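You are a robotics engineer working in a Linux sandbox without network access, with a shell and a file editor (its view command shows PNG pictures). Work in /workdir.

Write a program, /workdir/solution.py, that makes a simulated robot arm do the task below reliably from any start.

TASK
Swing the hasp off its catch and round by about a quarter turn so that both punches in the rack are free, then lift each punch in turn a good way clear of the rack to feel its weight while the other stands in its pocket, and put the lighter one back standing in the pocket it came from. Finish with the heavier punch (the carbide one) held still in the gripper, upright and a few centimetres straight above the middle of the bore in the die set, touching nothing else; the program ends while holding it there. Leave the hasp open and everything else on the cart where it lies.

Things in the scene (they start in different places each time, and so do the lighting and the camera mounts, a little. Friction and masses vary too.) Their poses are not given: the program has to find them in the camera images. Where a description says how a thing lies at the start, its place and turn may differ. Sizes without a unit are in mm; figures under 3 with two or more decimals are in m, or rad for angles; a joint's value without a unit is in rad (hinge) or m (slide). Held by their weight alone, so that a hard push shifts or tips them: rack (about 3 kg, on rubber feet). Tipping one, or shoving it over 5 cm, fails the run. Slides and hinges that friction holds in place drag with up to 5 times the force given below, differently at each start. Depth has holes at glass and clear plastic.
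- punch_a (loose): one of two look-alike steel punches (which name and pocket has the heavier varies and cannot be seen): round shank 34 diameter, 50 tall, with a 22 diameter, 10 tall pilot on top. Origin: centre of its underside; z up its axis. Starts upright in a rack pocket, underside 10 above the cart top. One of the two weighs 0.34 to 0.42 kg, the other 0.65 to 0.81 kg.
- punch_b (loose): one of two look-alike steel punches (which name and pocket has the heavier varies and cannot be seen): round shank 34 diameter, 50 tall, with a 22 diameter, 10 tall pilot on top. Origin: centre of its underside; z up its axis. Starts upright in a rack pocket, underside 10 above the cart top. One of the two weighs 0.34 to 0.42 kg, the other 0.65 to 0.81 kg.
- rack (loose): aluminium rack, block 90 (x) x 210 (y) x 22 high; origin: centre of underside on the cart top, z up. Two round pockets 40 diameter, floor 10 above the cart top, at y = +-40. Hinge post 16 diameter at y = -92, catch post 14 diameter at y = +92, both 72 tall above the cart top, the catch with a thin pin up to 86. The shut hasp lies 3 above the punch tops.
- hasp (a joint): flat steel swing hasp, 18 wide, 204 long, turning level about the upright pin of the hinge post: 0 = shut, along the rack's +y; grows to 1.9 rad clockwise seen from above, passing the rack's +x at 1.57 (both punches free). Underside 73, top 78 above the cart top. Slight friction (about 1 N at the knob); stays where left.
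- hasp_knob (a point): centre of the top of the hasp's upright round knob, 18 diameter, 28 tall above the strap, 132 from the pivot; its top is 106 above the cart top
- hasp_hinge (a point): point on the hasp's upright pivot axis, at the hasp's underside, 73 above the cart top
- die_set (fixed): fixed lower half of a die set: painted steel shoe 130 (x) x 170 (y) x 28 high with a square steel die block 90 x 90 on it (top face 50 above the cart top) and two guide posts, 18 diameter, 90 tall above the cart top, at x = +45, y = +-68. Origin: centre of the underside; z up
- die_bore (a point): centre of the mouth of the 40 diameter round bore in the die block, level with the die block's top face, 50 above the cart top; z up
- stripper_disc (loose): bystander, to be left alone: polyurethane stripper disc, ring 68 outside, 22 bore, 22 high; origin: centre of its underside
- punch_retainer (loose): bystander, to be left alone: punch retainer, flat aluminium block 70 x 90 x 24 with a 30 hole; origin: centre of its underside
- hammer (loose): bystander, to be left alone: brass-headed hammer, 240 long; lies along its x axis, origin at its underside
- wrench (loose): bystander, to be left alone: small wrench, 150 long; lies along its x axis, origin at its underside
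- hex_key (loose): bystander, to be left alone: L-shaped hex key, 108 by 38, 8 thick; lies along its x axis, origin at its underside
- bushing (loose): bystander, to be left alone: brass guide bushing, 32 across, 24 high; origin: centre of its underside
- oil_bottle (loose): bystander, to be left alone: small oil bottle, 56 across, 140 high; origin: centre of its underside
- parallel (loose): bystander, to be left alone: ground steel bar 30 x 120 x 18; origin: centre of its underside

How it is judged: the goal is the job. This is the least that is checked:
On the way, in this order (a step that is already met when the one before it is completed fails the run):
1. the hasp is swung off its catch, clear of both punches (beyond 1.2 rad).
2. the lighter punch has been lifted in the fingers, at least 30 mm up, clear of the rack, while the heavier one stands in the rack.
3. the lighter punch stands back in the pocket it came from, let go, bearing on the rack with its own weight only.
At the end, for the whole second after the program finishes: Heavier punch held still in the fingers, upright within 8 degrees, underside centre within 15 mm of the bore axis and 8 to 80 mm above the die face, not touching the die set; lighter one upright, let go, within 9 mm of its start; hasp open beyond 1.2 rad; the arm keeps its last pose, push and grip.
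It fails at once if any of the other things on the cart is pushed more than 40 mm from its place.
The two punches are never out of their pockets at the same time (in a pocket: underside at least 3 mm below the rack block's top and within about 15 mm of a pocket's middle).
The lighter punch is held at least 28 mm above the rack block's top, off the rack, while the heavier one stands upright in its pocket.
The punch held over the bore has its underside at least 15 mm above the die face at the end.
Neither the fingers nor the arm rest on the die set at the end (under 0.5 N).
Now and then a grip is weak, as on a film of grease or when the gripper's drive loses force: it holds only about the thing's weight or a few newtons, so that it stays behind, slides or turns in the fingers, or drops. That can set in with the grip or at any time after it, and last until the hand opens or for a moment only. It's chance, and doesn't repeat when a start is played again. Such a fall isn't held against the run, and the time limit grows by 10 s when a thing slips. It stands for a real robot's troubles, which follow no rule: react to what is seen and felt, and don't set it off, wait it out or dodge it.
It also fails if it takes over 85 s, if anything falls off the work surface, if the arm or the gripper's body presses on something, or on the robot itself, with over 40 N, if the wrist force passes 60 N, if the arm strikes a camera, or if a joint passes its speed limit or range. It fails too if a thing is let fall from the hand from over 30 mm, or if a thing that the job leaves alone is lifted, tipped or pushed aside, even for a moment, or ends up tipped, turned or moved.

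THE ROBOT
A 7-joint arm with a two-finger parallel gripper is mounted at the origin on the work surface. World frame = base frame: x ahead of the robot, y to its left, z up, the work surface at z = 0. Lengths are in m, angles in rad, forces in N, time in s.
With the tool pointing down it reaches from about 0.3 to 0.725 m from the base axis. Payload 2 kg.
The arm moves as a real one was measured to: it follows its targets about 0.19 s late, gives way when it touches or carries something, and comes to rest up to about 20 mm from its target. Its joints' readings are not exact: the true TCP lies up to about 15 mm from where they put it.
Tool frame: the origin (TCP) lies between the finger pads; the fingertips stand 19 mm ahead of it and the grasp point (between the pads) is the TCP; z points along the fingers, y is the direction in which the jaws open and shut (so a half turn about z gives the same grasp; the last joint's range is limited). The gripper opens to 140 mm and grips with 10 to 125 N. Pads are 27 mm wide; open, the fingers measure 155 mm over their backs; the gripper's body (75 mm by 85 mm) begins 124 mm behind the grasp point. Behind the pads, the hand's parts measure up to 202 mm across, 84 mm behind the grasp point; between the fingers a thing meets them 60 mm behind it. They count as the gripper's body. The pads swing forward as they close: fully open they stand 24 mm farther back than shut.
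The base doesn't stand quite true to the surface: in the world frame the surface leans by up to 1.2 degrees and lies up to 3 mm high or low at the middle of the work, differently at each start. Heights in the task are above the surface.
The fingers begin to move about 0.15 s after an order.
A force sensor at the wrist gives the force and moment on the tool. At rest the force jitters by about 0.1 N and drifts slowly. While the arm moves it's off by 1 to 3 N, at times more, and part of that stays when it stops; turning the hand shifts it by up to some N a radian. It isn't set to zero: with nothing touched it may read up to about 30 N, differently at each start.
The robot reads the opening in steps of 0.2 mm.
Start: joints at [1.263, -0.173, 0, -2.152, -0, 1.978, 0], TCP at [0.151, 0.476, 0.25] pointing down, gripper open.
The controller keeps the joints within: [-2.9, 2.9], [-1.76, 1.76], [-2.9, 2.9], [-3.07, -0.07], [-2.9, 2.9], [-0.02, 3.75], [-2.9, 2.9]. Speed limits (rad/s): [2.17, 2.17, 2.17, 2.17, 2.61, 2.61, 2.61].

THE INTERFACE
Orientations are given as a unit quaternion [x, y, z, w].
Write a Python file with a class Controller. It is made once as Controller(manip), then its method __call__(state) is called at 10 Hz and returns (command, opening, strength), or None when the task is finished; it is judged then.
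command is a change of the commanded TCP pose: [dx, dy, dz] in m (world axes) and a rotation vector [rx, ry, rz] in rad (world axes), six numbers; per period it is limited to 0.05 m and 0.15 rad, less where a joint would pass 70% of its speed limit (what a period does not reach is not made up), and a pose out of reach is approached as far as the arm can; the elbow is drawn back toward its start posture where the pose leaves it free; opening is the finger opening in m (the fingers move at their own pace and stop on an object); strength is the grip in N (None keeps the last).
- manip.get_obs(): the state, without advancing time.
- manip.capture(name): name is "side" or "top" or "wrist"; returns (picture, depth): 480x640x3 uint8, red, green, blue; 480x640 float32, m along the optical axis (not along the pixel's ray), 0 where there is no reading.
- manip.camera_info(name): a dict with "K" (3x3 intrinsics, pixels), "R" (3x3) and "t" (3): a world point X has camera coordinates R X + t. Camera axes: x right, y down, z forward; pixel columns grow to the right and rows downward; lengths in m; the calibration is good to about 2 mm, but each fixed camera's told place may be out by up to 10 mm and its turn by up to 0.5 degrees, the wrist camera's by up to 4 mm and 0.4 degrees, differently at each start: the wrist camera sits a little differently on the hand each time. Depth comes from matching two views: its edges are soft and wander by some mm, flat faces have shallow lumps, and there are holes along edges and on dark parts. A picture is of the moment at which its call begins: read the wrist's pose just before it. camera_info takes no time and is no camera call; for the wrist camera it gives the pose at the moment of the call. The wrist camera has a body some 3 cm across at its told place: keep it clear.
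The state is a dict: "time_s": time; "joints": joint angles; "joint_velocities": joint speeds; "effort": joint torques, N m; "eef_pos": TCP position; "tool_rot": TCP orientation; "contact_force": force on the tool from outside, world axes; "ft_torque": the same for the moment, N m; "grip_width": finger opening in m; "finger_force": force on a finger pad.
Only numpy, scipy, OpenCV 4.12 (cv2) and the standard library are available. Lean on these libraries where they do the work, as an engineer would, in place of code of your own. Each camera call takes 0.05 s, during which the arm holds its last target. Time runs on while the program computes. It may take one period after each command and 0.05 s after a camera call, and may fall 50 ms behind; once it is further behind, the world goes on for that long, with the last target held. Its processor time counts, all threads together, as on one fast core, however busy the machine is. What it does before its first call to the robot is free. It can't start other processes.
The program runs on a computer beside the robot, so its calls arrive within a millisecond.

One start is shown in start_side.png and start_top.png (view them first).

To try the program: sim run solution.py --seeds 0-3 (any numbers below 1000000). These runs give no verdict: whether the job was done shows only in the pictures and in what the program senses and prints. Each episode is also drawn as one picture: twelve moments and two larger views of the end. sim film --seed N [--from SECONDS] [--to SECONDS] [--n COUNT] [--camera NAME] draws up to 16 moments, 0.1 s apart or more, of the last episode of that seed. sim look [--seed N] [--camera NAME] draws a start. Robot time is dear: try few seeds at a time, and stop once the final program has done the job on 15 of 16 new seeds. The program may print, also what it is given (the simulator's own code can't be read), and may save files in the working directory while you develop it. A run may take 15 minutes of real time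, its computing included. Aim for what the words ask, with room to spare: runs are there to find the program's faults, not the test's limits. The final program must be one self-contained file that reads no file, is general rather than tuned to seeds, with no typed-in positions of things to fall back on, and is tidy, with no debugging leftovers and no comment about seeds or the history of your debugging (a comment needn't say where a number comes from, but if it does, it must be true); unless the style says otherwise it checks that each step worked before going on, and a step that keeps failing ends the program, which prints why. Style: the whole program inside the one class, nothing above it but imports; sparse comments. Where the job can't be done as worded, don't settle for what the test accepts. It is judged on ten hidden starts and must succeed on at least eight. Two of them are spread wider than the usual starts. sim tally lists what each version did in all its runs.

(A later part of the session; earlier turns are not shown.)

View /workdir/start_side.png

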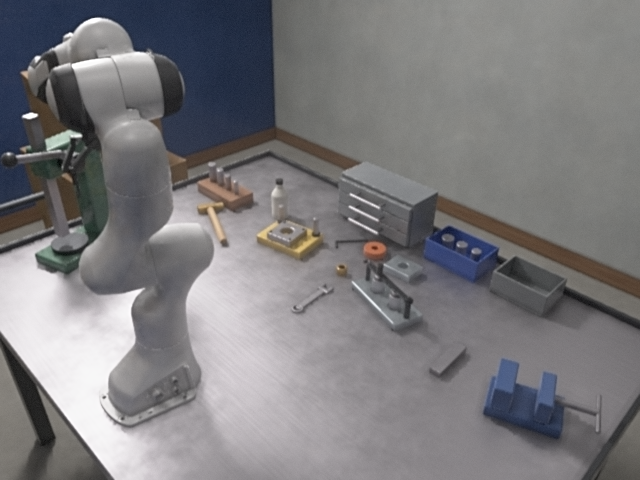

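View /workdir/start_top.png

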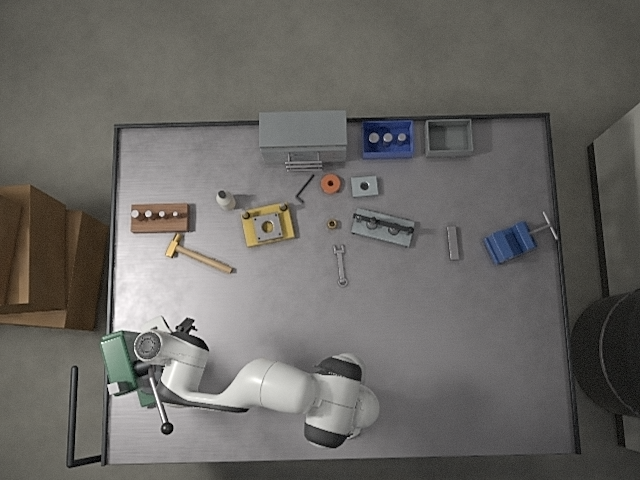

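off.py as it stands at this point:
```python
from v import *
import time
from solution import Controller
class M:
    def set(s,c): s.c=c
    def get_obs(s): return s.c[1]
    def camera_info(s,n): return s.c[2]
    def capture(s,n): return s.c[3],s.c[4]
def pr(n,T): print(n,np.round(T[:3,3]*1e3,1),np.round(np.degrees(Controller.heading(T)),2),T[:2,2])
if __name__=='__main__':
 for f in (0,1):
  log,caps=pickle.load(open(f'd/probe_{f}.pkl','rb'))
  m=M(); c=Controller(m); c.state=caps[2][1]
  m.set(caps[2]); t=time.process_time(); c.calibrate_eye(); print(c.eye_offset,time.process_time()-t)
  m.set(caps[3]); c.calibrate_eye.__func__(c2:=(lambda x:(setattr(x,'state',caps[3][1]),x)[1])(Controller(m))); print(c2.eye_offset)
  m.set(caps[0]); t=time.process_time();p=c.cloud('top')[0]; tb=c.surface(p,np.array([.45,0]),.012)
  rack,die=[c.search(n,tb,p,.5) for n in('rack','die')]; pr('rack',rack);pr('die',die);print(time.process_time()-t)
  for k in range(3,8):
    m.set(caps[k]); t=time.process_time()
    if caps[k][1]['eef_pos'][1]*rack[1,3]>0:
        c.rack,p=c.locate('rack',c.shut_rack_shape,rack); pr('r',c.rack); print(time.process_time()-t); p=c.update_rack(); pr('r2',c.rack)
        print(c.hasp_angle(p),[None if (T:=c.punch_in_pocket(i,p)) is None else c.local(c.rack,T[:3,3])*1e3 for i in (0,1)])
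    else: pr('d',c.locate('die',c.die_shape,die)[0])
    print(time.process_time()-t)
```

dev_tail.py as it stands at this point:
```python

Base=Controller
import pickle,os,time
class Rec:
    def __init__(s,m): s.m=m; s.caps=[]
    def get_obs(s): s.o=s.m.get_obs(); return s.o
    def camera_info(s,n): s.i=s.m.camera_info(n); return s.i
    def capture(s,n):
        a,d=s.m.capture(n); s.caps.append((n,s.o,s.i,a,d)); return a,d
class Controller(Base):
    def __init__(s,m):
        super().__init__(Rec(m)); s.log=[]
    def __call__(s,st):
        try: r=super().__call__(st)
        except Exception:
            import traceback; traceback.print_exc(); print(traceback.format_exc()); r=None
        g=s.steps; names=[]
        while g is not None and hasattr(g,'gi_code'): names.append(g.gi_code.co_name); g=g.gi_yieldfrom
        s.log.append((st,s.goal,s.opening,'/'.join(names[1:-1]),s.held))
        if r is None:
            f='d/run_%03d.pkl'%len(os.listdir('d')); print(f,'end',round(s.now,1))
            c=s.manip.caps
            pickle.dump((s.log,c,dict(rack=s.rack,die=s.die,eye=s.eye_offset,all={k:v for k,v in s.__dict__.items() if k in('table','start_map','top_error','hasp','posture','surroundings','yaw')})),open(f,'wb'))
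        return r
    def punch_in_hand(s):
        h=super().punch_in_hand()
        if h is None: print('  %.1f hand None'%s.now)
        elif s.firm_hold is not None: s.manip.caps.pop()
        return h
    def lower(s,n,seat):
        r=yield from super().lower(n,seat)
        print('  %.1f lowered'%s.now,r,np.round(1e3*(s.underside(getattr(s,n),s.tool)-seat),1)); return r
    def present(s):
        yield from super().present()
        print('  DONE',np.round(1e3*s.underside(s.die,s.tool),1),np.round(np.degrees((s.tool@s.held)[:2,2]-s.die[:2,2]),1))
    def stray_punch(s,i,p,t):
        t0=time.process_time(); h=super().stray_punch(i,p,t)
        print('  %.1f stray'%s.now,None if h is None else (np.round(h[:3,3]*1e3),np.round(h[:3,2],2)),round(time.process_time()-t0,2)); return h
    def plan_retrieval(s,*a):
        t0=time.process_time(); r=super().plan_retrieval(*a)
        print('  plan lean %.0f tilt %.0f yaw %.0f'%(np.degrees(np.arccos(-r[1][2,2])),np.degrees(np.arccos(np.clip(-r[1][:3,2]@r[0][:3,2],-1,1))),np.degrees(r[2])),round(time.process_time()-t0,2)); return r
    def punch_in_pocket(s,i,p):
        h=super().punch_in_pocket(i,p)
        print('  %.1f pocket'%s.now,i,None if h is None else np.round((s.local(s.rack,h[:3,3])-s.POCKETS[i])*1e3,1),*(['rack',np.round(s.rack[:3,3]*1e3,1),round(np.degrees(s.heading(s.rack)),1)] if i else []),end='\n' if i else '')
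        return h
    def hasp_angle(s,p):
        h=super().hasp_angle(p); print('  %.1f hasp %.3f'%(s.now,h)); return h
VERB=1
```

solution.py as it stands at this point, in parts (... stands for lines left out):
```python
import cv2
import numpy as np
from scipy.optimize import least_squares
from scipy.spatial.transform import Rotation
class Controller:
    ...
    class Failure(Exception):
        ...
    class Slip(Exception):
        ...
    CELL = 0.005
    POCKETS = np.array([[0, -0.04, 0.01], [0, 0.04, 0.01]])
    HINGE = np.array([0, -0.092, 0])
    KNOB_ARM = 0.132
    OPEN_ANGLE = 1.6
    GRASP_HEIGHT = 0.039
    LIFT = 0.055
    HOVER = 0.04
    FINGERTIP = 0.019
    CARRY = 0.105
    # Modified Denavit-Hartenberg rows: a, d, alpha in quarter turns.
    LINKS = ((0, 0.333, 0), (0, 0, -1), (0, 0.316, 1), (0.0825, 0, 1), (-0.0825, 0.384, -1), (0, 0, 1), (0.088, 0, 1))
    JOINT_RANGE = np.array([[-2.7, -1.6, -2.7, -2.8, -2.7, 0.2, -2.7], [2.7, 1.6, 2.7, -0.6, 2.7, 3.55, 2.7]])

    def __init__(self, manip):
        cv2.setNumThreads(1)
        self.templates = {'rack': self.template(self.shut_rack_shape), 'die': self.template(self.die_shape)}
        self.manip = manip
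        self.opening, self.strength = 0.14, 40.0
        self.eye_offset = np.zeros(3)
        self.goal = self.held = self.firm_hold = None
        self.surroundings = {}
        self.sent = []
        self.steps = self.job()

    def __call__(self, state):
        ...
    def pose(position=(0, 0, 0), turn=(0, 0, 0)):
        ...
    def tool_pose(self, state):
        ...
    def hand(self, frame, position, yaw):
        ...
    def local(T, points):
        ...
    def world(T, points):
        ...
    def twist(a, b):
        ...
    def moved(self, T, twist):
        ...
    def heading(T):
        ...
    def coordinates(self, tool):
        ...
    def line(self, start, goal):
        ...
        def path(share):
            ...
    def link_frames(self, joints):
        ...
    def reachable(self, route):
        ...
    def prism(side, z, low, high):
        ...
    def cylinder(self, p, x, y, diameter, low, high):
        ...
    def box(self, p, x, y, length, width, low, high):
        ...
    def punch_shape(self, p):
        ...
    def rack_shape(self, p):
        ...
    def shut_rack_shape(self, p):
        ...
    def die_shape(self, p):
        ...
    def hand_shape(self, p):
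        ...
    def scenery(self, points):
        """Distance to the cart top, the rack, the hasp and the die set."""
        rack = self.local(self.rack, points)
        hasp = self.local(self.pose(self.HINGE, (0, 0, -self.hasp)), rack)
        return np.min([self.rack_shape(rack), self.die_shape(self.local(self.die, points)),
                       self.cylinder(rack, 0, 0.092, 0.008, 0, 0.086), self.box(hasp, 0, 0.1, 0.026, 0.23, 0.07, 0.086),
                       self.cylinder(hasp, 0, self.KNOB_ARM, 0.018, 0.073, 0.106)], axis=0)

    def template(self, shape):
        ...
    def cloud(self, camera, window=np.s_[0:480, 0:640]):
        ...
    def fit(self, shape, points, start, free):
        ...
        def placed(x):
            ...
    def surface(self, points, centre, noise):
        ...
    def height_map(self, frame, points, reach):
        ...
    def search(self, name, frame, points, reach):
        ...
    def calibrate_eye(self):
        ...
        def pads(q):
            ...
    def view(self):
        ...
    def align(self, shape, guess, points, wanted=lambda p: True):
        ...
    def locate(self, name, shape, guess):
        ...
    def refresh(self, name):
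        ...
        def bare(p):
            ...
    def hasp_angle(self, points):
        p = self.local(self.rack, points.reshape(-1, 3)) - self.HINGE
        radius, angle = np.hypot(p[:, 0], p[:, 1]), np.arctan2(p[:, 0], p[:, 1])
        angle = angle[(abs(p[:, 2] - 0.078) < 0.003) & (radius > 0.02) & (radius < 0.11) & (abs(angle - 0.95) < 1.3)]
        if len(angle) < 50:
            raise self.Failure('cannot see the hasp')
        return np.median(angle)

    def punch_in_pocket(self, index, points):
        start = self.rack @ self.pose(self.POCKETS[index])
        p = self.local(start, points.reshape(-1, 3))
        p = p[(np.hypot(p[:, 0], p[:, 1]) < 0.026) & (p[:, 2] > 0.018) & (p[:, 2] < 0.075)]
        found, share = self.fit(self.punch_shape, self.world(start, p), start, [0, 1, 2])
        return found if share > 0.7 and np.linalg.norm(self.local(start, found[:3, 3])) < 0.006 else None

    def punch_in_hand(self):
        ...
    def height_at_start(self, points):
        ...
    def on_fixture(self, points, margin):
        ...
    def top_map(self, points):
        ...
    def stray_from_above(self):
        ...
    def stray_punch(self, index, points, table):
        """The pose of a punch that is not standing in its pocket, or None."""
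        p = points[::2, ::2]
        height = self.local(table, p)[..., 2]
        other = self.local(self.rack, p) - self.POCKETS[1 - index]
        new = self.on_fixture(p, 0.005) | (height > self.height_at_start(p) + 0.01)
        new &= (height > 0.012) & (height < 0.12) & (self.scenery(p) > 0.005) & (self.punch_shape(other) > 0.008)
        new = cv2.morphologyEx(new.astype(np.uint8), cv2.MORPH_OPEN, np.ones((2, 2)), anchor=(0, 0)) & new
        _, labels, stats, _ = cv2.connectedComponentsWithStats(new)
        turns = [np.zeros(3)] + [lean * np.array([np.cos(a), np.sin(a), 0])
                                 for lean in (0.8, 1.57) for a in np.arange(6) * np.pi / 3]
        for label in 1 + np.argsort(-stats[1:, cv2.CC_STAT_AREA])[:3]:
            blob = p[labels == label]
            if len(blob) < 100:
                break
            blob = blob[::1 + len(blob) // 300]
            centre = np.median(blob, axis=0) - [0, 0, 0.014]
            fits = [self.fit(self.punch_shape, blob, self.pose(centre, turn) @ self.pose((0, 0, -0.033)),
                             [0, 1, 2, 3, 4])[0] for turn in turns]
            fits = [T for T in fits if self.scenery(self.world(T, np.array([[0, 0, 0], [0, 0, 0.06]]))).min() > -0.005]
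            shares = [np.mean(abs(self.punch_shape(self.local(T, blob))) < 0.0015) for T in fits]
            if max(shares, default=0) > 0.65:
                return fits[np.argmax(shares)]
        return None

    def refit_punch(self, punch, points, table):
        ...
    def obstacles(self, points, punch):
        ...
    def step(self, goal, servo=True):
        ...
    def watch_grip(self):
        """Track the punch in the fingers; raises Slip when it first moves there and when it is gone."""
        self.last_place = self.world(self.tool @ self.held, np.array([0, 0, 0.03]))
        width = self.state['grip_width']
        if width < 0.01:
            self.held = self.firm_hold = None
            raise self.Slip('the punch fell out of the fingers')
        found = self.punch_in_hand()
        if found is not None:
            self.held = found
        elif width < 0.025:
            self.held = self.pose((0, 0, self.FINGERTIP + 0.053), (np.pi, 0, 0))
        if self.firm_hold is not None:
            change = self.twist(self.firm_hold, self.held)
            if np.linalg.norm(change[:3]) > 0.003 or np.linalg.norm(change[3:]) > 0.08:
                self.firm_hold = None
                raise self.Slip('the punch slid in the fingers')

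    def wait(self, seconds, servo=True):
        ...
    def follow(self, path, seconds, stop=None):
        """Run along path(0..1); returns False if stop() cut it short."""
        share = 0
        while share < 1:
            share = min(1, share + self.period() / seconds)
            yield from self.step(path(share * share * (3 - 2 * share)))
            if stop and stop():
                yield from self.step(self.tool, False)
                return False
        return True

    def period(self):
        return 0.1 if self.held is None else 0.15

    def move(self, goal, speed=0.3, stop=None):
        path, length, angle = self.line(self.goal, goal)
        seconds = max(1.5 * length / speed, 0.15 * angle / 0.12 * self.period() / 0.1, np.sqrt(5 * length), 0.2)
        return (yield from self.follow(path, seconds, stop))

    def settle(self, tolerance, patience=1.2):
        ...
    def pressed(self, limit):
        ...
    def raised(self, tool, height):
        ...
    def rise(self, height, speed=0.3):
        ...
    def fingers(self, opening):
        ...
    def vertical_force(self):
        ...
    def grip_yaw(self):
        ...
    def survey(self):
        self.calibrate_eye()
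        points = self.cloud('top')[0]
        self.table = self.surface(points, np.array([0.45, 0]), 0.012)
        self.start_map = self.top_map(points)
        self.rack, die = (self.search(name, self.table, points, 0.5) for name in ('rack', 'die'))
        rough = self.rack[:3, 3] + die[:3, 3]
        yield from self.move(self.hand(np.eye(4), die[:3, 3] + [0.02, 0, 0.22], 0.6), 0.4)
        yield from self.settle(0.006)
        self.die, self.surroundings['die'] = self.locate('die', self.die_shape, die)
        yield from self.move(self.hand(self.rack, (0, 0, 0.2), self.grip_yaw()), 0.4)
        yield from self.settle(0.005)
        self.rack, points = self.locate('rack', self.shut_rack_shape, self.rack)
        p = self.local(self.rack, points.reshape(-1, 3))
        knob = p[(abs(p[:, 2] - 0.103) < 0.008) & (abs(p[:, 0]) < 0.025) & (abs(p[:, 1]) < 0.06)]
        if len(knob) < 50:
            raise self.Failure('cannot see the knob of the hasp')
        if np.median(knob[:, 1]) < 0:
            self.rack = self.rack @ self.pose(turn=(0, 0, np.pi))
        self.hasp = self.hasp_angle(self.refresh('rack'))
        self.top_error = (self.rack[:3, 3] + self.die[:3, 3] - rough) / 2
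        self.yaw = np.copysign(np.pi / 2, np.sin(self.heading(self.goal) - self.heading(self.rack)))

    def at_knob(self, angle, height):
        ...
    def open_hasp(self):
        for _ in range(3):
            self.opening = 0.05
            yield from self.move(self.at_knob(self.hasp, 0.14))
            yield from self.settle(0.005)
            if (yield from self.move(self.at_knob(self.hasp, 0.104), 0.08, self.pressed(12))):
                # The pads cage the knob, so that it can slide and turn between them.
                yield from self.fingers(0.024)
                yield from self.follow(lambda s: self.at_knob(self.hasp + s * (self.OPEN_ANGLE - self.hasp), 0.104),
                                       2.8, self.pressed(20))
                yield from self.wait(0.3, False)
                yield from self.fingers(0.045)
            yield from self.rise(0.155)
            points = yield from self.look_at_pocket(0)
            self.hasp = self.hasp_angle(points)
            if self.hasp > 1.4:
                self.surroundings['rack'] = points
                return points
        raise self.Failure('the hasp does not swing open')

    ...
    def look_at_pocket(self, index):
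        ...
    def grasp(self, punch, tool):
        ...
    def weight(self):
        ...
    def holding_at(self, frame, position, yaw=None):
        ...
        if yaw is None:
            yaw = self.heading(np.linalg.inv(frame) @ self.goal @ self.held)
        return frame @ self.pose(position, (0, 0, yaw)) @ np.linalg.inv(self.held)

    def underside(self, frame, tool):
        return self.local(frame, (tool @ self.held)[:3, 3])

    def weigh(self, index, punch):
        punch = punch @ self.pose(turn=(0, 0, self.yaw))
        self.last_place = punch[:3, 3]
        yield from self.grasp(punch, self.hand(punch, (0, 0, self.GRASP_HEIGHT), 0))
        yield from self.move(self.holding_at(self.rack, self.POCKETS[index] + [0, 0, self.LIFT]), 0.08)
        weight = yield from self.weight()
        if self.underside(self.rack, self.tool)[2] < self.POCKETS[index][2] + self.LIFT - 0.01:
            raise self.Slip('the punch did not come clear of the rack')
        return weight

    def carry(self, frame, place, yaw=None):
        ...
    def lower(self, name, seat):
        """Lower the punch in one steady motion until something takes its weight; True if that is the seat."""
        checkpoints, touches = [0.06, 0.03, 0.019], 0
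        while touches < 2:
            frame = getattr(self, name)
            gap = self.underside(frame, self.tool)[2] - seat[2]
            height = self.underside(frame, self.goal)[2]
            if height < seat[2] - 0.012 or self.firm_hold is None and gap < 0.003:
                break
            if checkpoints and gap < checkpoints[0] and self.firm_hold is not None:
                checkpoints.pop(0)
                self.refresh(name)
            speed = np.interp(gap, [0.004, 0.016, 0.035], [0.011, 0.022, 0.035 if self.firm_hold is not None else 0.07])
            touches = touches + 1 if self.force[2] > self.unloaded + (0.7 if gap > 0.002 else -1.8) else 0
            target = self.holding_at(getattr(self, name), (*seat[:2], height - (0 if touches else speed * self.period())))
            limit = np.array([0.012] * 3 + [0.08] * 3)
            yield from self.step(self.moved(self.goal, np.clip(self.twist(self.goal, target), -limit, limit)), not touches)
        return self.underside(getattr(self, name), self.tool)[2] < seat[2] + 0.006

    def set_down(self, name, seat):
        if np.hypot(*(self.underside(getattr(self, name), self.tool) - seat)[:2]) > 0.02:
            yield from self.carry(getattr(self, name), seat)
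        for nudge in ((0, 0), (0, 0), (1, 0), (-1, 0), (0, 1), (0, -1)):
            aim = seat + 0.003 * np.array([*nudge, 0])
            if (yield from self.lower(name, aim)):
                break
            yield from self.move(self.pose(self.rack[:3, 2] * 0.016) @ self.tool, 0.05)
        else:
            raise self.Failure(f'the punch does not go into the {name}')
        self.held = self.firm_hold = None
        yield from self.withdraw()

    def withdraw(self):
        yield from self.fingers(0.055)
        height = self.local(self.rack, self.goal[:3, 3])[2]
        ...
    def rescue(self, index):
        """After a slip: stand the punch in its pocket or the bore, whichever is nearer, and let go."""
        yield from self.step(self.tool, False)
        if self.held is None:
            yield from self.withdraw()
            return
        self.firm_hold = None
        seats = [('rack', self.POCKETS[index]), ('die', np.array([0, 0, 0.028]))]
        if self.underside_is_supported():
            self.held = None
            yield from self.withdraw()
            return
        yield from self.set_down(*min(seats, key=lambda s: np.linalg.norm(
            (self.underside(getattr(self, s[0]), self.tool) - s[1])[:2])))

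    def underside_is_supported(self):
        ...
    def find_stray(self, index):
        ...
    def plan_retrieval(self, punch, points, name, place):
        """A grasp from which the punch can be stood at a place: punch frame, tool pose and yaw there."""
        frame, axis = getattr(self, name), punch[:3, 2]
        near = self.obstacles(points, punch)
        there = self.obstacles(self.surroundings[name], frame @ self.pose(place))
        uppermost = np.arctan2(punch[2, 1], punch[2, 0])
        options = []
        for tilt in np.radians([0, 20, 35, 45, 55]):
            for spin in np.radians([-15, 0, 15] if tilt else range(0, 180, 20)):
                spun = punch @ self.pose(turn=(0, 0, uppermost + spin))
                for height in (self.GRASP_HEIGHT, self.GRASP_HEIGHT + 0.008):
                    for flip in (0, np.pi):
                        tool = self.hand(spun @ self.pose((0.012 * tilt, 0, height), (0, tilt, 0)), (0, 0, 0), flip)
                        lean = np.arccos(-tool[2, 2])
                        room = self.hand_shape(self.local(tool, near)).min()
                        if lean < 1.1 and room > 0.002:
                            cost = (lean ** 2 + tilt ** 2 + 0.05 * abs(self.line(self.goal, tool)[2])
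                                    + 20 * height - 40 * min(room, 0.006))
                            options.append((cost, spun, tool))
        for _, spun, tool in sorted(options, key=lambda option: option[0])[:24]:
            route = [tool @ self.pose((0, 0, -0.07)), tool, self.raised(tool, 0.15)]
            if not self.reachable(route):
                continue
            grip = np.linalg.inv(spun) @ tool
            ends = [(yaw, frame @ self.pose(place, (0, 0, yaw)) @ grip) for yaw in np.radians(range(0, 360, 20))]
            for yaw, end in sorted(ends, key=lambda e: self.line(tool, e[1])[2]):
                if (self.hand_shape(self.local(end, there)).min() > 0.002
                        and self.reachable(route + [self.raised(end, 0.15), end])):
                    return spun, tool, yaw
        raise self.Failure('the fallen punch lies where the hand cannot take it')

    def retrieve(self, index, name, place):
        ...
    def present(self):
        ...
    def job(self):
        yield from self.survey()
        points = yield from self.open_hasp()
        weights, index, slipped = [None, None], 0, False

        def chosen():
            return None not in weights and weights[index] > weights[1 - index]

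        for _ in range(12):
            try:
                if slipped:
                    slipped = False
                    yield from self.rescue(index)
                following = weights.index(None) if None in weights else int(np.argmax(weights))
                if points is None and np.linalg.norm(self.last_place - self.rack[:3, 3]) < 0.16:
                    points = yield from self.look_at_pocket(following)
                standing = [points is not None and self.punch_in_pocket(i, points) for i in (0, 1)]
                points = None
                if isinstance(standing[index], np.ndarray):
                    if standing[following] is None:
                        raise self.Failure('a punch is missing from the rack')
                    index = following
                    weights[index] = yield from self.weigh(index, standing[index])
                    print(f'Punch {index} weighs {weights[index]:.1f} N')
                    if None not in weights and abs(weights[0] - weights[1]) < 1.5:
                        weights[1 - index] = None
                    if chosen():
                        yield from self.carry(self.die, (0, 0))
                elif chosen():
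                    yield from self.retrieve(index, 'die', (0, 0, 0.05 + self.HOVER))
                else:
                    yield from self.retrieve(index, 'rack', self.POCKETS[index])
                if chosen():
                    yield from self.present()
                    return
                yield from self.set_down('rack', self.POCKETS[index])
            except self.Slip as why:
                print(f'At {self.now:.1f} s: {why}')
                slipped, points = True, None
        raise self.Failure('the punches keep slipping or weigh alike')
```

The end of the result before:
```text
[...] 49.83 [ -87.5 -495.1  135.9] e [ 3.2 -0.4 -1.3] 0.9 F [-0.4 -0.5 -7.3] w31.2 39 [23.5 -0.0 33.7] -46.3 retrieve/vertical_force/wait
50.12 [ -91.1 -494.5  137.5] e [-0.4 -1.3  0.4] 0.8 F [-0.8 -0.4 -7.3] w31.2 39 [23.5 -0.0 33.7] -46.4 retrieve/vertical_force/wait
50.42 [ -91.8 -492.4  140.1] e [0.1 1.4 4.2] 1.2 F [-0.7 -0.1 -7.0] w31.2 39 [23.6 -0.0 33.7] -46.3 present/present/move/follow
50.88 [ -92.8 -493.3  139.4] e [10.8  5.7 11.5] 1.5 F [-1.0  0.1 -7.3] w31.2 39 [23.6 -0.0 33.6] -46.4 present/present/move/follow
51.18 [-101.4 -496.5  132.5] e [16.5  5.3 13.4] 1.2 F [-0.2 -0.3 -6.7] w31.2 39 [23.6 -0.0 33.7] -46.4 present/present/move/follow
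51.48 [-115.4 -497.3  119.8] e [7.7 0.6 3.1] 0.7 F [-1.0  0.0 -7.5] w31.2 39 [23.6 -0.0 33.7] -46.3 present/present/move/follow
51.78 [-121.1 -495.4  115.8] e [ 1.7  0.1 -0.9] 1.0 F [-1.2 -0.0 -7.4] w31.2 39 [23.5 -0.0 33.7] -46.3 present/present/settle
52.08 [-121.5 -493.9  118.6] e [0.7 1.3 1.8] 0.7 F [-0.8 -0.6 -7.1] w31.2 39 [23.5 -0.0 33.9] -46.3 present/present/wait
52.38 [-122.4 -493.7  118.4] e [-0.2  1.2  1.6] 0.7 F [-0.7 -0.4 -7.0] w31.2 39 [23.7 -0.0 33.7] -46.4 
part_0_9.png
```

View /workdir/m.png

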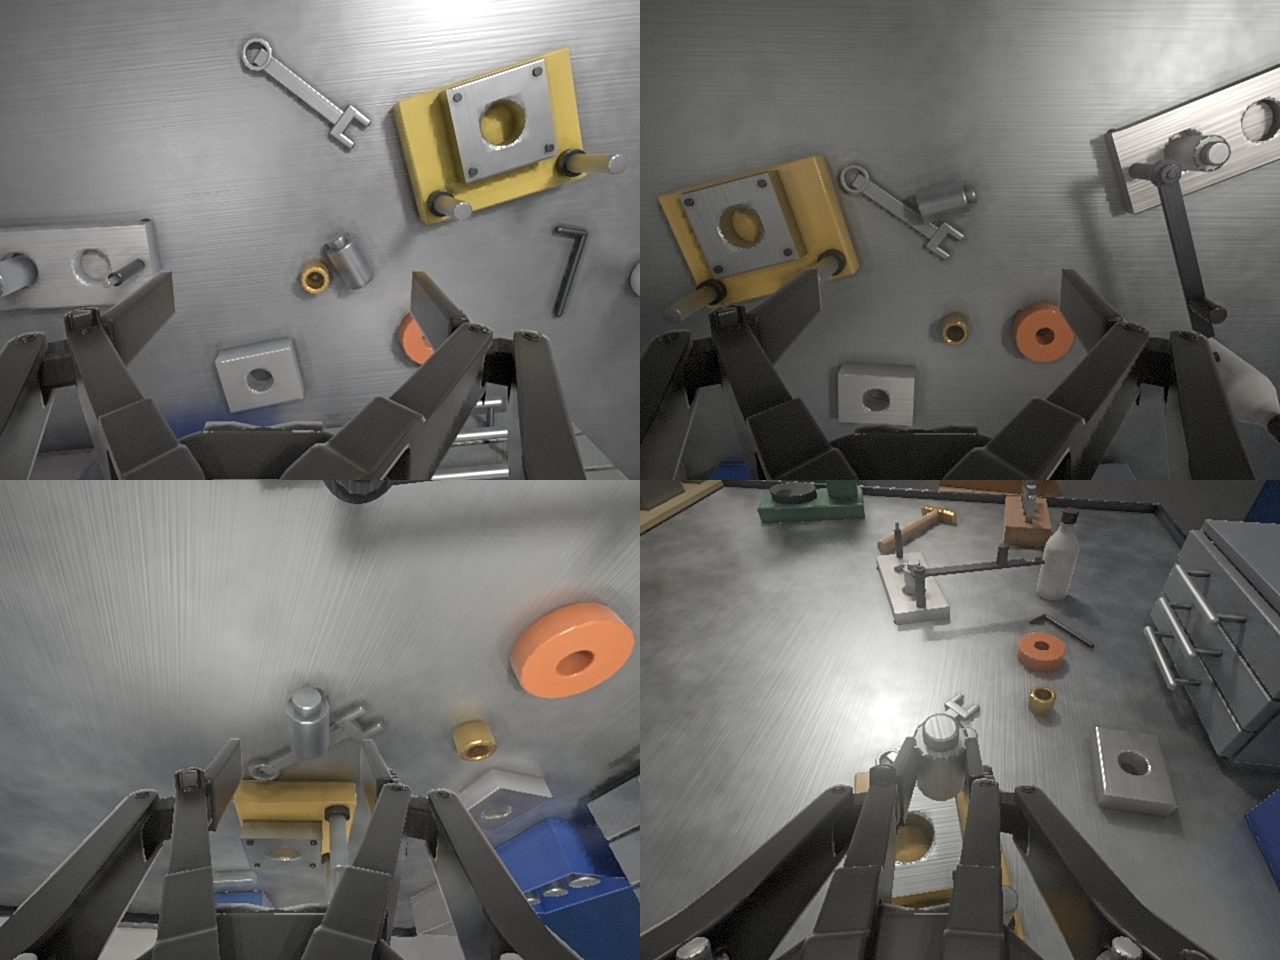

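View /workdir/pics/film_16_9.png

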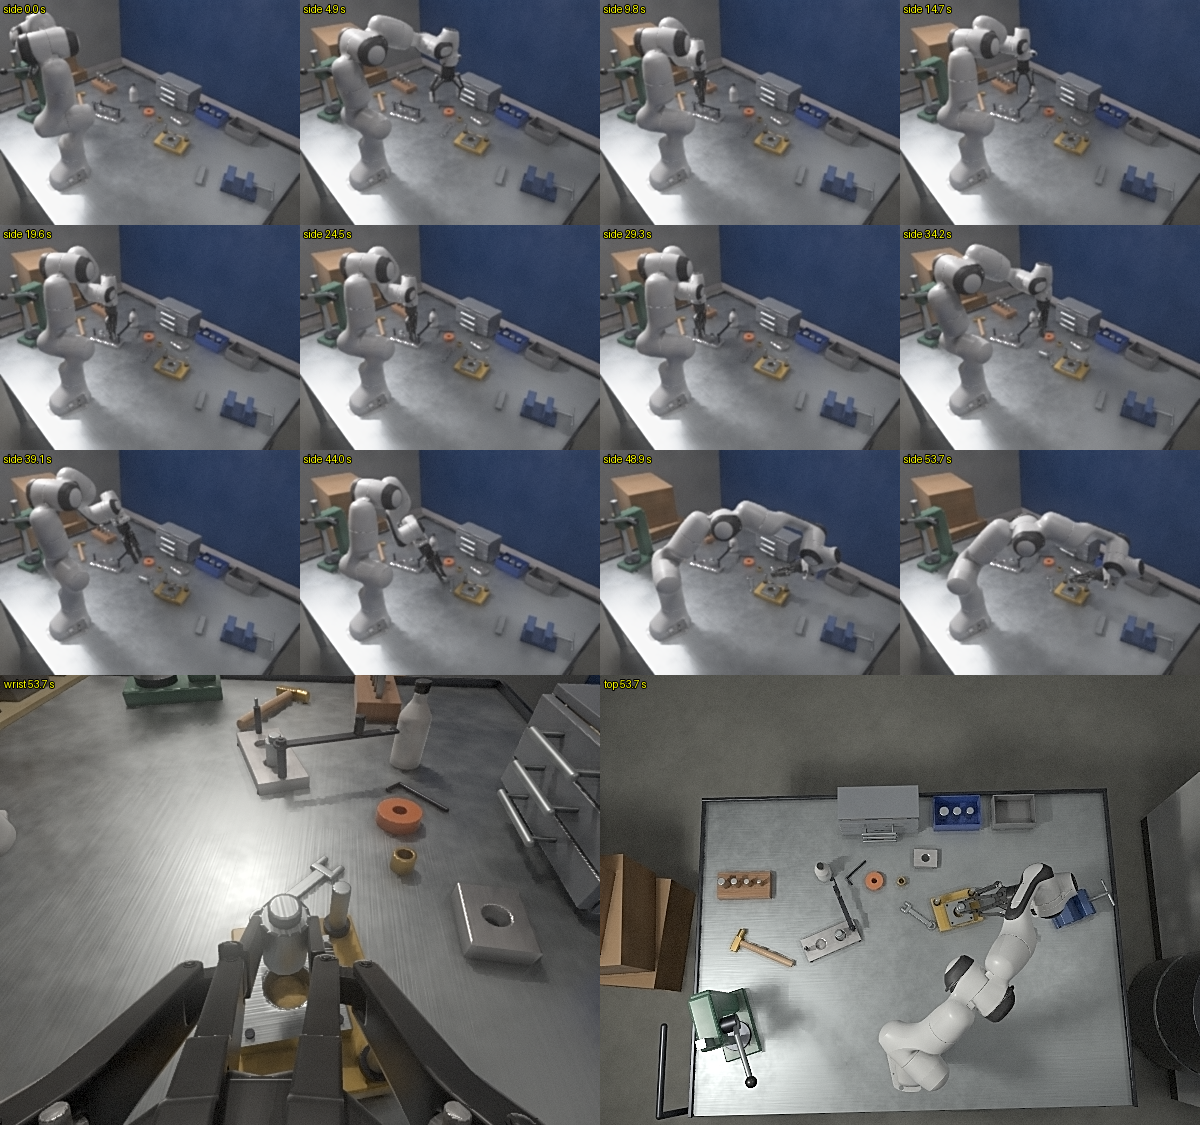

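```bash
cd /workdir; cat > c.py <<'E'
from off import *
import glob
for f in sorted(glob.glob('d/run_*.pkl')):
    if len(sys.argv)>1 and int(f[6:9])<int(sys.argv[1]): continue
    log,caps,e=pickle.load(open(f,'rb'))
    m=M(); c=Controller.__new__(Controller); c.manip=m; c.eye_offset=e['eye']; c.held=None
    W=[cp for cp in caps if cp[0]=='wrist']
    out=''
    for cp in (W[2],[w for w in W if w[1]['time_s']>12][0]):
        m.set(cp); p=c.local(e['rack'],c.view().reshape(-1,3))-c.HINGE
        r=np.hypot(p[:,0],p[:,1]); a=np.arctan2(p[:,0],p[:,1])
        k=(p[:,2]>.068)&(p[:,2]<.09)&(r>.15)&(r<.35)&(a>.25)&(a<2.2)&(abs(a-1.58)>.13)
        if k.sum()>10: i=np.argsort(r[k])[5]; out+=' obst r=%.0f a=%.2f'%(r[k][i]*1e3,a[k][i])
        else: out+=' none'
        k=(abs(p[:,2]-.078)<.003)&(r<.23)&(abs(p[:,0])<.015)&(p[:,1]>0)
        if k.sum()>100: out+=' tip %.0f'%(np.percentile(r[k],99.7)*1e3)
    print(f,e['rack'][:2,3].round(3),round(np.degrees(c.heading(e['rack']))),out)
E
python3 c.py
```

```text
d/run_002.pkl [ 0.429 -0.222] -9  none tip 199 none tip 189
d/run_003.pkl [0.516 0.266] 11  obst r=215 a=0.97 tip 201 obst r=214 a=0.97 tip 190
d/run_004.pkl [ 0.474 -0.126] 13  none tip 199 none tip 191
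d/run_005.pkl [0.486 0.173] -22  obst r=294 a=0.27 tip 201 none tip 181
d/run_006.pkl [ 0.604 -0.222] -11  obst r=244 a=1.28 tip 199 obst r=243 a=1.30 tip 180
d/run_007.pkl [0.557 0.214] 7  obst r=218 a=1.72 tip 200 obst r=279 a=0.60 tip 192
d/run_008.pkl [ 0.44  -0.275] 9  none tip 199 none tip 193
d/run_009.pkl [0.493 0.259] -22  obst r=286 a=0.58 tip 201 obst r=284 a=0.58 tip 192
d/run_010.pkl [ 0.605 -0.222] -11  obst r=243 a=1.29 tip 199 obst r=242 a=1.30 tip 179
d/run_011.pkl [ 0.577 -0.331] -2  obst r=255 a=1.43 tip 199 none tip 189
d/run_012.pkl [0.414 0.289] 23  obst r=224 a=1.45 tip 197 obst r=221 a=1.44 tip 190
d/run_013.pkl [ 0.441 -0.275] 9  none tip 199 none tip 187
d/run_014.pkl [ 0.577 -0.331] -2  obst r=254 a=1.42 tip 199 none tip 188
d/run_015.pkl [0.414 0.289] 23  obst r=224 a=1.45 tip 198 obst r=221 a=1.44 tip 190
```

```bash
cd /workdir; python3 - <<'E'
s=open('solution.py').read()
s=s.replace("""        self.hasp = self.hasp_angle(self.refresh('rack'))
""","""        self.hasp = self.hasp_angle(self.refresh('rack'))
        self.swing = self.free_swing(points)
""")
s=s.replace("""    def punch_in_pocket(""","""    def free_swing(self, points):
        \"\"\"A quarter turn, or a little less if something tall stands in the hasp's way.\"\"\"
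        p = self.local(self.rack, points.reshape(-1, 3)) - self.HINGE
        radius, angle = np.hypot(p[:, 0], p[:, 1]), np.arctan2(p[:, 0], p[:, 1])
        angle = angle[(abs(p[:, 2] - 0.076) < 0.01) & (radius > 0.06) & (radius < 0.207) & (angle > 1.1)]
        return self.OPEN_ANGLE if len(angle) < 20 else np.clip(np.percentile(angle, 5) - 0.1, 1.33, self.OPEN_ANGLE)

    def punch_in_pocket(""")
s=s.replace("s * (self.OPEN_ANGLE - self.hasp)","s * (self.swing - self.hasp)").replace("if self.hasp > 1.4:","if self.hasp > max(self.swing - 0.15, 1.26):")
s=s.replace("""        yield from self.step(self.tool, False)
        if self.held is None:""","""        if np.linalg.norm(self.twist(self.tool, self.goal)[:3]) < 0.045:
            yield from self.step(self.tool, False)
        if self.held is None:""")
open('solution.py','w').write(s)
E
(cat solution.py dev_tail.py inj_tail.py; echo "MODES=['die']") > inj.py; sim run inj.py --seeds 11-12;(cat solution.py dev_tail.py inj_tail.py; echo "MODES=['rim']") > inj.py; sim run inj.py --seeds 13-15
```

```text
seed 11: ran (47.8 s, 0.6 s of it while the program computed)
  peaks (forces smoothed over 0.04 s; joint_speed as a share of its limit): {'wrist_N': 9.28, 'joint_speed': 0.53}
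  printed:
    mode die
      4.5 hasp 0.028
      13.5 hasp 1.579
      13.5 pocket 0 [0.1 0.5 0.4]  13.5 pocket 1 [0.1 0.4 0.3] rack [ 348.2 -318.9   -0.5] -17.1
    Punch 0 weighs 4.3 N
      21.2 lowered True [ 2.2 -0.8  0.3]
      23.2 pocket 0 [ 1.9 -1.9  0.4]  23.2 pocket 1 [0.1 0.3 0.3] rack [ 351.  -318.8    1. ] -16.9
    Punch 1 weighs 7.4 N
    INJECT 31.425 [-0.04723071  0.45158438  0.11012606]
    At 31.8 s: the punch slid in the fingers
      31.9 hand None
      32.1 hand None
      32.2 hand None
    At 32.4 s: the punch fell out of the fingers
      34.7 stray (array([436., 129.,  39.]), array([-0.71,  0.18,  0.68])) 0.18
      plan lean 12 tilt 35 yaw 0 0.12
      DONE [-1.7  1.5 91. ] [ 0.7 -0.5]
    d/run_017.pkl end 46.5
seed 12: stopped at 58.99 s: the program stopped with an error, or used up its computing time (58.99 s, 0.54 s of it while the program computed)
  peaks (forces smoothed over 0.04 s; joint_speed as a share of its limit): {'wrist_N': 9.89, 'joint_speed': 0.44}
  printed:
    Traceback (most recent call last):
      File "/workdir/inj.py", line 874, in __call__
        r=super().__call__(st)
      File "/workdir/inj.py", line 843, in __call__
        pickle.dump((s.log,c,dict(rack=s.rack,die=s.die,eye=s.eye_offset,all={k:v for k,v in s.__dict__.items() if k in('table','start_map','top_error','hasp','posture','surroundings','yaw')})),open(f,'wb'))
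        ~~~~~~~~~~~^^^^^^^^^^^^^^^^^^^^^^^^^^^^^^^^^^^^^^^^^^^^^^^^^^^^^^^^^^^^^^^^^^^^^^^^^^^^^^^^^^^^^^^^^^^^^^^^^^^^^^^^^^^^^^^^^^^^^^^^^^^^^^^^^^^^^^^^^^^^^^^^^^^^^^^^^^^^^^^^^^^^^^^^^^^^^^^^^^^^^^^^^^^^
    OSError: [Errno 27] File too large
    mode die
      6.5 hasp 0.056
      15.6 hasp 1.558
      15.6 pocket 0 [0.3 0.4 0.3]  15.6 pocket 1 [ 0.4 -0.   0.2] rack [558.7 169.2   6.9] -16.3
    Punch 0 weighs 7.0 N
      23.3 lowered True [2.2 0.8 0. ]
      25.5 pocket 0 [3.7 0.3 0.3]  25.5 pocket 1 [0.1 0.  0.2] rack [560.7 170.3   8. ] -16.1
    Punch 1 weighs 3.7 N
      33.4 lowered True [2.3 1.2 0.1]
      36.5 pocket 0 [3.  0.7 0.2]  36.5 pocket 1 [2.7 0.6 0.2] rack [559.1 169.8   7.2] -16.1
    Punch 0 weighs 6.9 N
    INJECT 44.0583 [ 0.01566126 -0.32372992  0.10252172]
    At 44.4 s: the punch slid in the fingers
      44.7 hand None
      44.9 hand None
    At 45.0 s: the punch fell out of the fingers
      48.2 stray (array([ 477., -148.,   37.]), array([-0.1 ,  0.06,  0.99])) 0.21
      plan lean 6 tilt 0 yaw 340 0.13
      DONE [-1.1 -0.2 89.9] [ 0.6 -0.7]
    d/run_016.pkl end 58.9
seed 11 drawn, picture: /workdir/pics/film_18_11.png
seed 12 drawn, picture: /workdir/pics/film_18_12.png
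2 run
seed 13: ran (43.63 s, 0.33 s of it while the program computed)
  peaks (forces smoothed over 0.04 s; joint_speed as a share of its limit): {'wrist_N': 8.89, 'joint_speed': 0.39}
  printed:
    mode rim
      6.6 hasp 0.005
      15.6 hasp 1.576
      15.6 pocket 0 [0.4 0.  0.4]  15.6 pocket 1 [-0.1  0.2  0.4] rack [406.2 261.5   6.9] -5.0
    Punch 0 weighs 7.7 N
    INJECT 20.925 [-0.00659712 -0.04402145  0.05592433]
    At 21.2 s: the punch slid in the fingers
      23.4 pocket 0 [-2.7 -2.1  0.4]  23.4 pocket 1 [ 0.2 -0.5  0.4] rack [407.9 262.9   8. ] -5.1
    Punch 1 weighs 3.4 N
      31.0 lowered True [0.9 0.9 0.4]
      33.0 pocket 0 [-2.5 -1.2  0.5]  33.0 pocket 1 [1.2 0.5 0.5] rack [406.  261.6   7. ] -5.2
    Punch 0 weighs 7.7 N
      DONE [-0.4 -0.3 89.9] [0.9 0.1]
    d/run_019.pkl end 42.3
seed 14: ran (48.53 s, 0.33 s of it while the program computed)
  peaks (forces smoothed over 0.04 s; joint_speed as a share of its limit): {'wrist_N': 9.11, 'joint_speed': 0.44}
  printed:
    mode rim
      5.6 hasp 0.043
      14.7 hasp 1.583
      14.7 pocket 0 [0.5 0.1 0.3]  14.7 pocket 1 [0.1 0.4 0.4] rack [441.3 184.5   1.2] 17.9
    Punch 0 weighs 7.9 N
    INJECT 20.225 [-0.00811119 -0.04193164  0.05581389]
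    At 20.5 s: the punch slid in the fingers
      20.7 hand None
      22.7 pocket 0 [-1.6 -1.3  0.3]  22.7 pocket 1 [ 0.4 -0.2  0.4] rack [442.8 186.8   2.7] 17.9
    Punch 1 weighs 3.6 N
      30.9 lowered True [1.9 0.6 0.3]
      32.9 pocket 0 [-1.7 -0.6  0.3]  32.9 pocket 1 [2.8 0.1 0.4] rack [441.4 184.8   1.3] 17.9
    At 36.4 s: the punch slid in the fingers
      38.1 pocket 0 [ 1.9 -0.8  0.2]  38.1 pocket 1 [3.2 0.2 0.3] rack [441.2 184.6   1.3] 18.1
    Punch 0 weighs 7.9 N
      DONE [-0.1  1.4 89.7] [ 0.9 -0.4]
    d/run_020.pkl end 47.2
seed 15: ran (33.32 s, 0.32 s of it while the program computed)
  peaks (forces smoothed over 0.04 s; joint_speed as a share of its limit): {'wrist_N': 8.62, 'joint_speed': 0.65}
  printed:
    mode rim
      5.0 hasp 0.016
      14.1 hasp 1.587
      14.1 pocket 0 [ 0.1 -0.1  0.7]  14.1 pocket 1 [0.2 0.4 0.7] rack [ 5.486e+02 -6.210e+01  4.000e-01] -2.3
    Punch 0 weighs 4.1 N
    INJECT 19.4167 [-0.00637681 -0.03837504  0.05543822]
    At 19.7 s: the punch slid in the fingers
      21.7 pocket 0 [ 1.4 -0.9  0.6]  21.7 pocket 1 [ 0.1 -0.1  0.6] rack [551.3 -61.1   1.6] -2.3
    Punch 1 weighs 6.9 N
      DONE [ 1.5 -1.5 89.3] [0.4 1. ]
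    d/run_018.pkl end 32.0
seed 13 drawn, picture: /workdir/pics/film_21_13.png
seed 14 drawn, picture: /workdir/pics/film_21_14.png
seed 15 drawn, picture: /workdir/pics/film_21_15.png
3 run
```

```bash
cd /workdir; rm d/run_016.pkl; touch d/run_016.pkl; python3 - <<'E'
s=open('solution.py').read()
def rep(a,b):
    global s
    assert s.count(a)==1,(a,s.count(a))
    s=s.replace(a,b)
rep("CARRY = 0.105","CARRY = 0.125")
rep("gap < checkpoints[0] and self.firm_hold is not None:","gap < checkpoints[0]:")
rep("""        self.goal = self.held = self.firm_hold = None
        self.surroundings = {}
""","""        self.goal = self.last_place = None
        self.held = None  # the punch's present pose in the tool frame
        self.firm_hold = None  # the same when it was gripped; None once it has slid
        self.surroundings = {}
""")
rep("""        seconds = max(1.5 * length / speed, 0.15 * angle / 0.12 * self.period() / 0.1, np.sqrt(5 * length), 0.2)""",
"""        seconds = max(1.5 * length / speed, 12.5 * angle * self.period(), np.sqrt(5 * length), 0.2)""")
rep("""    def period(self):
""","""    def period(self):
        \"\"\"Watching the grip adds a camera call to each period.\"\"\"
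""")
rep("""0.05 * abs(self.line(self.goal, tool)[2])""","""0.05 * self.line(self.goal, tool)[2]""")
rep("frame, axis = getattr(self, name), punch[:3, 2]","frame = getattr(self, name)")
rep("""            speed = np.interp(gap, [0.004, 0.016, 0.035], [0.011, 0.022, 0.035 if self.firm_hold is not None else 0.07])
            touches = touches + 1 if self.force[2] > self.unloaded + (0.7 if gap > 0.002 else -1.8) else 0
            target = self.holding_at(getattr(self, name), (*seat[:2], height - (0 if touches else speed * self.period())))
            limit = np.array([0.012] * 3 + [0.08] * 3)
            yield from self.step(self.moved(self.goal, np.clip(self.twist(self.goal, target), -limit, limit)), not touches)
""","""            touches = touches + 1 if self.force[2] > self.unloaded + (0.7 if gap > 0.002 else -1.8) else 0
            if not touches:
                fastest = 0.07 if self.firm_hold is None else 0.035
                height -= self.period() * np.interp(gap, [0.004, 0.016, 0.035], [0.011, 0.022, fastest])
            change = self.twist(self.goal, self.holding_at(getattr(self, name), (*seat[:2], height)))
            yield from self.step(self.moved(self.goal, np.clip(change, -limit, limit)), not touches)
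""")
rep("""        checkpoints, touches = [0.06, 0.03, 0.019], 0
""","""        checkpoints, touches = [0.06, 0.03, 0.019], 0
        limit = np.array([0.012] * 3 + [0.08] * 3)
""")
rep("""        if self.held is None:
            yield from self.withdraw()
            return
        self.firm_hold = None
        seats = [('rack', self.POCKETS[index]), ('die', np.array([0, 0, 0.028]))]
        if self.underside_is_supported():
            self.held = None
            yield from self.withdraw()
            return
        yield""","""        self.firm_hold = None
        if self.held is None or self.underside_is_supported():
            yield from self.withdraw()
            return
        seats = [('rack', self.POCKETS[index]), ('die', np.array([0, 0, 0.028]))]
        yield""")
rep("""        self.held = self.firm_hold = None
        yield from self.withdraw()

    def withdraw(self):
""","""        yield from self.withdraw()

    def withdraw(self):
        self.held = self.firm_hold = None
""")
rep("""                standing = [points is not None and self.punch_in_pocket(i, points) for i in (0, 1)]
                points = None
                if isinstance(standing[index], np.ndarray):
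""","""                standing = [None if points is None else self.punch_in_pocket(i, points) for i in (0, 1)]
                points = None
                if standing[index] is not None:
""")
rep("""        for _ in range(12):
            try:""","""        # Each round first sees that the punch last handled stands in its pocket, and fetches it if not.
        for _ in range(12):
            try:""")
rep("""                       self.cylinder(rack, 0, 0.092, 0.008, 0, 0.086), self.box(hasp, 0, 0.1, 0.026, 0.23, 0.07, 0.086),
""","""                       self.cylinder(rack, 0, 0.092, 0.008, 0, 0.086),
                       self.box(hasp, 0, 0.1, 0.026, 0.23, 0.07, 0.086),
""")
rep("""        new = cv2.morphologyEx(new.astype(np.uint8), cv2.MORPH_OPEN, np.ones((2, 2)), anchor=(0, 0)) & new
""","""        new = cv2.morphologyEx(new.astype(np.uint8), cv2.MORPH_OPEN, np.ones((3, 3)))
""")
rep("""    def weigh(self, index, punch):
""","""    def weigh(self, index, punch):
""")
open('solution.py','w').write(s)
d=open('dev_tail.py').read()
d=d.replace("c=s.manip.caps","c=s.manip.caps; c=c if len(c)<24 else c[:4]+c[-20:]")
open('dev_tail.py','w').write(d)
E
cat >> inj_tail.py <<'E'
    def weigh(s,i,p):
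        w=yield from super().weigh(i,p)
        if s.mode in('off','far') and s.fired is None:
            d={'off':[-.012,.005,0],'far':[-.05,.0,.01]}[s.mode]
            yield from s.move(s.pose(s.rack[:3,:3]@d)@s.goal); yield from s.settle(.003)
            s.fired=s.now; print('INJECT',s.now); yield from s.wait(1)
        return w
    def watch_grip(s):
        super().watch_grip()
        if s.mode=='fake' and s.fired is None and np.linalg.norm(s.underside(s.die,s.tool)[:2])<.12:
            s.fired=-10; s.firm_hold=None; raise s.Slip('fake')
E
for m in off:16-17 far:18-19 fake:20-20; do (cat solution.py dev_tail.py inj_tail.py; echo "MODES=['${m%:*}']") > inj.py; sim run inj.py --seeds ${m#*:}; done
```

```text
seed 16: ran (28.98 s, 0.53 s of it while the program computed)
  peaks (forces smoothed over 0.04 s; joint_speed as a share of its limit): {'wrist_N': 7.84, 'joint_speed': 0.46}
  printed:
    mode off
      6.5 hasp 0.005
      16.0 hasp 1.569
      16.0 pocket 0 [0.1 0.4 0.3]  16.0 pocket 1 [-0.1  0.4  0.3] rack [472.2 183.    6.6] -1.1
    INJECT 22.0917
    At 22.4 s: the punch slid in the fingers
      22.7 hand None
      22.9 hand None
    At 23.0 s: the punch fell out of the fingers
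      25.2 pocket 0 None  25.2 pocket 1 [0.2 0.1 0.3] rack [472.2 183.4   6.7] -1.2
      27.4 stray (array([458., 144.,  32.]), array([ 0.91, -0.12,  0.4 ])) 0.22
    Stopped at 27.4 s: the fallen punch lies where the hand cannot take it
    d/run_022.pkl end 27.4
seed 17: ran (27.67 s, 0.67 s of it while the program computed)
  peaks (forces smoothed over 0.04 s; joint_speed as a share of its limit): {'wrist_N': 7.27, 'joint_speed': 0.45}
  printed:
    mode off
      5.4 hasp 0.027
      14.7 hasp 1.565
      14.7 pocket 0 [0.2 0.4 0.2]  14.7 pocket 1 [0.2 0.1 0.2] rack [ 376.7 -288.8    1.4] -38.5
    INJECT 20.2917
    At 20.6 s: the punch slid in the fingers
      20.7 hand None
      20.9 hand None
      21.1 hand None
    At 21.2 s: the punch fell out of the fingers
      23.3 pocket 0 None  23.3 pocket 1 [0.1 0.2 0.2] rack [ 376.9 -288.7    1.5] -38.5
      26.0 stray (array([ 340., -311.,   26.]), array([ 0.63, -0.67,  0.39])) 0.26
    Stopped at 26.0 s: the fallen punch lies where the hand cannot take it
    d/run_021.pkl end 26.0
seed 16 drawn, picture: /workdir/pics/film_23_16.png
seed 17 drawn, picture: /workdir/pics/film_23_17.png
2 run
seed 18: ran (28.43 s, 0.43 s of it while the program computed)
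  peaks (forces smoothed over 0.04 s; joint_speed as a share of its limit): {'wrist_N': 4.37, 'joint_speed': 0.47}
  printed:
    mode far
      5.9 hasp 0.040
      14.9 hasp 1.580
      14.9 pocket 0 [ 0.2 -0.   0.5]  14.9 pocket 1 [-0.5  0.3  0.4] rack [524.2 171.    7.4] -7.8
    INJECT 21.5167
    At 21.8 s: the punch slid in the fingers
      22.0 hand None
      22.1 hand None
      22.3 hand None
    At 22.4 s: the punch fell out of the fingers
      24.7 pocket 0 None  24.7 pocket 1 [-0.4  0.2  0.4] rack [524.3 171.3   7.6] -7.8
      26.9 stray (array([426., 136.,  21.]), array([-0.98,  0.17, -0.03])) 0.2
    Stopped at 26.9 s: the fallen punch lies where the hand cannot take it
    d/run_023.pkl end 26.9
seed 19: stopped at 82.62 s: the program stopped with an error, or used up its computing time (82.62 s, 0.52 s of it while the program computed)
  peaks (forces smoothed over 0.04 s; joint_speed as a share of its limit): {'wrist_N': 13.25, 'joint_speed': 0.7}
  printed:
    Traceback (most recent call last):
      File "/workdir/inj.py", line 877, in __call__
        r=super().__call__(st)
      File "/workdir/inj.py", line 846, in __call__
        pickle.dump((s.log,c,dict(rack=s.rack,die=s.die,eye=s.eye_offset,all={k:v for k,v in s.__dict__.items() if k in('table','start_map','top_error','hasp','posture','surroundings','yaw')})),open(f,'wb'))
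        ~~~~~~~~~~~^^^^^^^^^^^^^^^^^^^^^^^^^^^^^^^^^^^^^^^^^^^^^^^^^^^^^^^^^^^^^^^^^^^^^^^^^^^^^^^^^^^^^^^^^^^^^^^^^^^^^^^^^^^^^^^^^^^^^^^^^^^^^^^^^^^^^^^^^^^^^^^^^^^^^^^^^^^^^^^^^^^^^^^^^^^^^^^^^^^^^^^^^^^^
    OSError: [Errno 27] File too large
    mode far
      5.8 hasp 0.022
      14.8 hasp 1.577
      14.8 pocket 0 [0.1 0.4 0.3]  14.8 pocket 1 [-0.2  0.2  0.2] rack [567.2 212.9   6.4] -40.5
    At 17.9 s: the punch slid in the fingers
      19.7 pocket 0 [2.8 1.1 0.2]  19.7 pocket 1 [-0.2  0.   0.2] rack [567.2 213.4   6.7] -40.4
    At 23.4 s: the punch slid in the fingers
      24.5 lowered True [ 0.5 -1.3  0.5]
      26.4 pocket 0 [ 0.9 -1.1  0.2]  26.4 pocket 1 [0.2 0.1 0.2] rack [567.3 213.3   6.7] -40.4
    INJECT 33.1167
    At 33.4 s: the punch slid in the fingers
      33.6 hand None
      33.7 hand None
      33.9 hand None
    At 34.0 s: the punch fell out of the fingers
      35.4 pocket 0 None  35.4 pocket 1 [-0.  -0.1  0.1] rack [567.3 213.2   6.6] -40.3
      36.9 stray (array([481., 226.,  22.]), array([-0.76,  0.65, -0.03])) 0.2
      plan lean 36 tilt 55 yaw 160 0.17
      58.3 lowered True [-0.6 -0.   0.2]
      62.0 pocket 0 [2.7 1.5 0.2]  62.0 pocket 1 [0.3 0.  0.2] rack [567.3 213.3   6.7] -40.4
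    Punch 0 weighs 3.9 N
      69.9 lowered True [1.4 2.3 0.1]
      72.8 pocket 0 [2.1 2.5 0.3]  72.8 pocket 1 [0.  0.2 0.2] rack [568.7 212.6   7.2] -40.5
    Punch 1 weighs 7.2 N
      DONE [ 0.3 -0.6 88.6] [0.5 0.1]
    d/run_024.pkl end 82.6
seed 18 drawn, picture: /workdir/pics/film_25_18.png
seed 19 drawn, picture: /workdir/pics/film_25_19.png
2 run
seed 20: ran (61.48 s, 0.28 s of it while the program computed)
  peaks (forces smoothed over 0.04 s; joint_speed as a share of its limit): {'wrist_N': 14.19, 'joint_speed': 0.44}
  printed:
    mode fake
      6.9 hasp 0.005
      15.9 hasp 1.564
      15.9 pocket 0 [0.3 0.  0.4]  15.9 pocket 1 [-0.2 -0.3  0.4] rack [435.6 260.6   1. ] 31.2
    Punch 0 weighs 7.1 N
      24.5 lowered True [ 2.6 -0.5  0.3]
      26.8 pocket 0 [ 3.4 -1.3  0.4]  26.8 pocket 1 [0.  0.2 0.4] rack [437.  263.1   2.1] 31.5
    Punch 1 weighs 3.8 N
      35.2 lowered True [ 2.2 -0.8  0.4]
      37.3 pocket 0 [ 2.8 -0.8  0.4]  37.3 pocket 1 [ 2.4 -1.4  0.4] rack [435.6 261.1   1.1] 31.5
    Punch 0 weighs 6.9 N
    At 45.1 s: fake
      47.8 lowered False [ 5.4 -4.6 21.9]
      50.3 lowered False [ 3.   1.4 21.8]
      52.6 lowered False [-2.8  2.2 22. ]
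      54.8 lowered False [ 4.   0.2 22. ]
      57.0 lowered False [-2.1  1.7 22. ]
      59.2 lowered False [ 0.6  1.4 22. ]
    Stopped at 60.1 s: the punch does not go into the die
    d/run_025.pkl end 60.1
seed 20 drawn, picture: /workdir/pics/film_26_20.png
1 run
```

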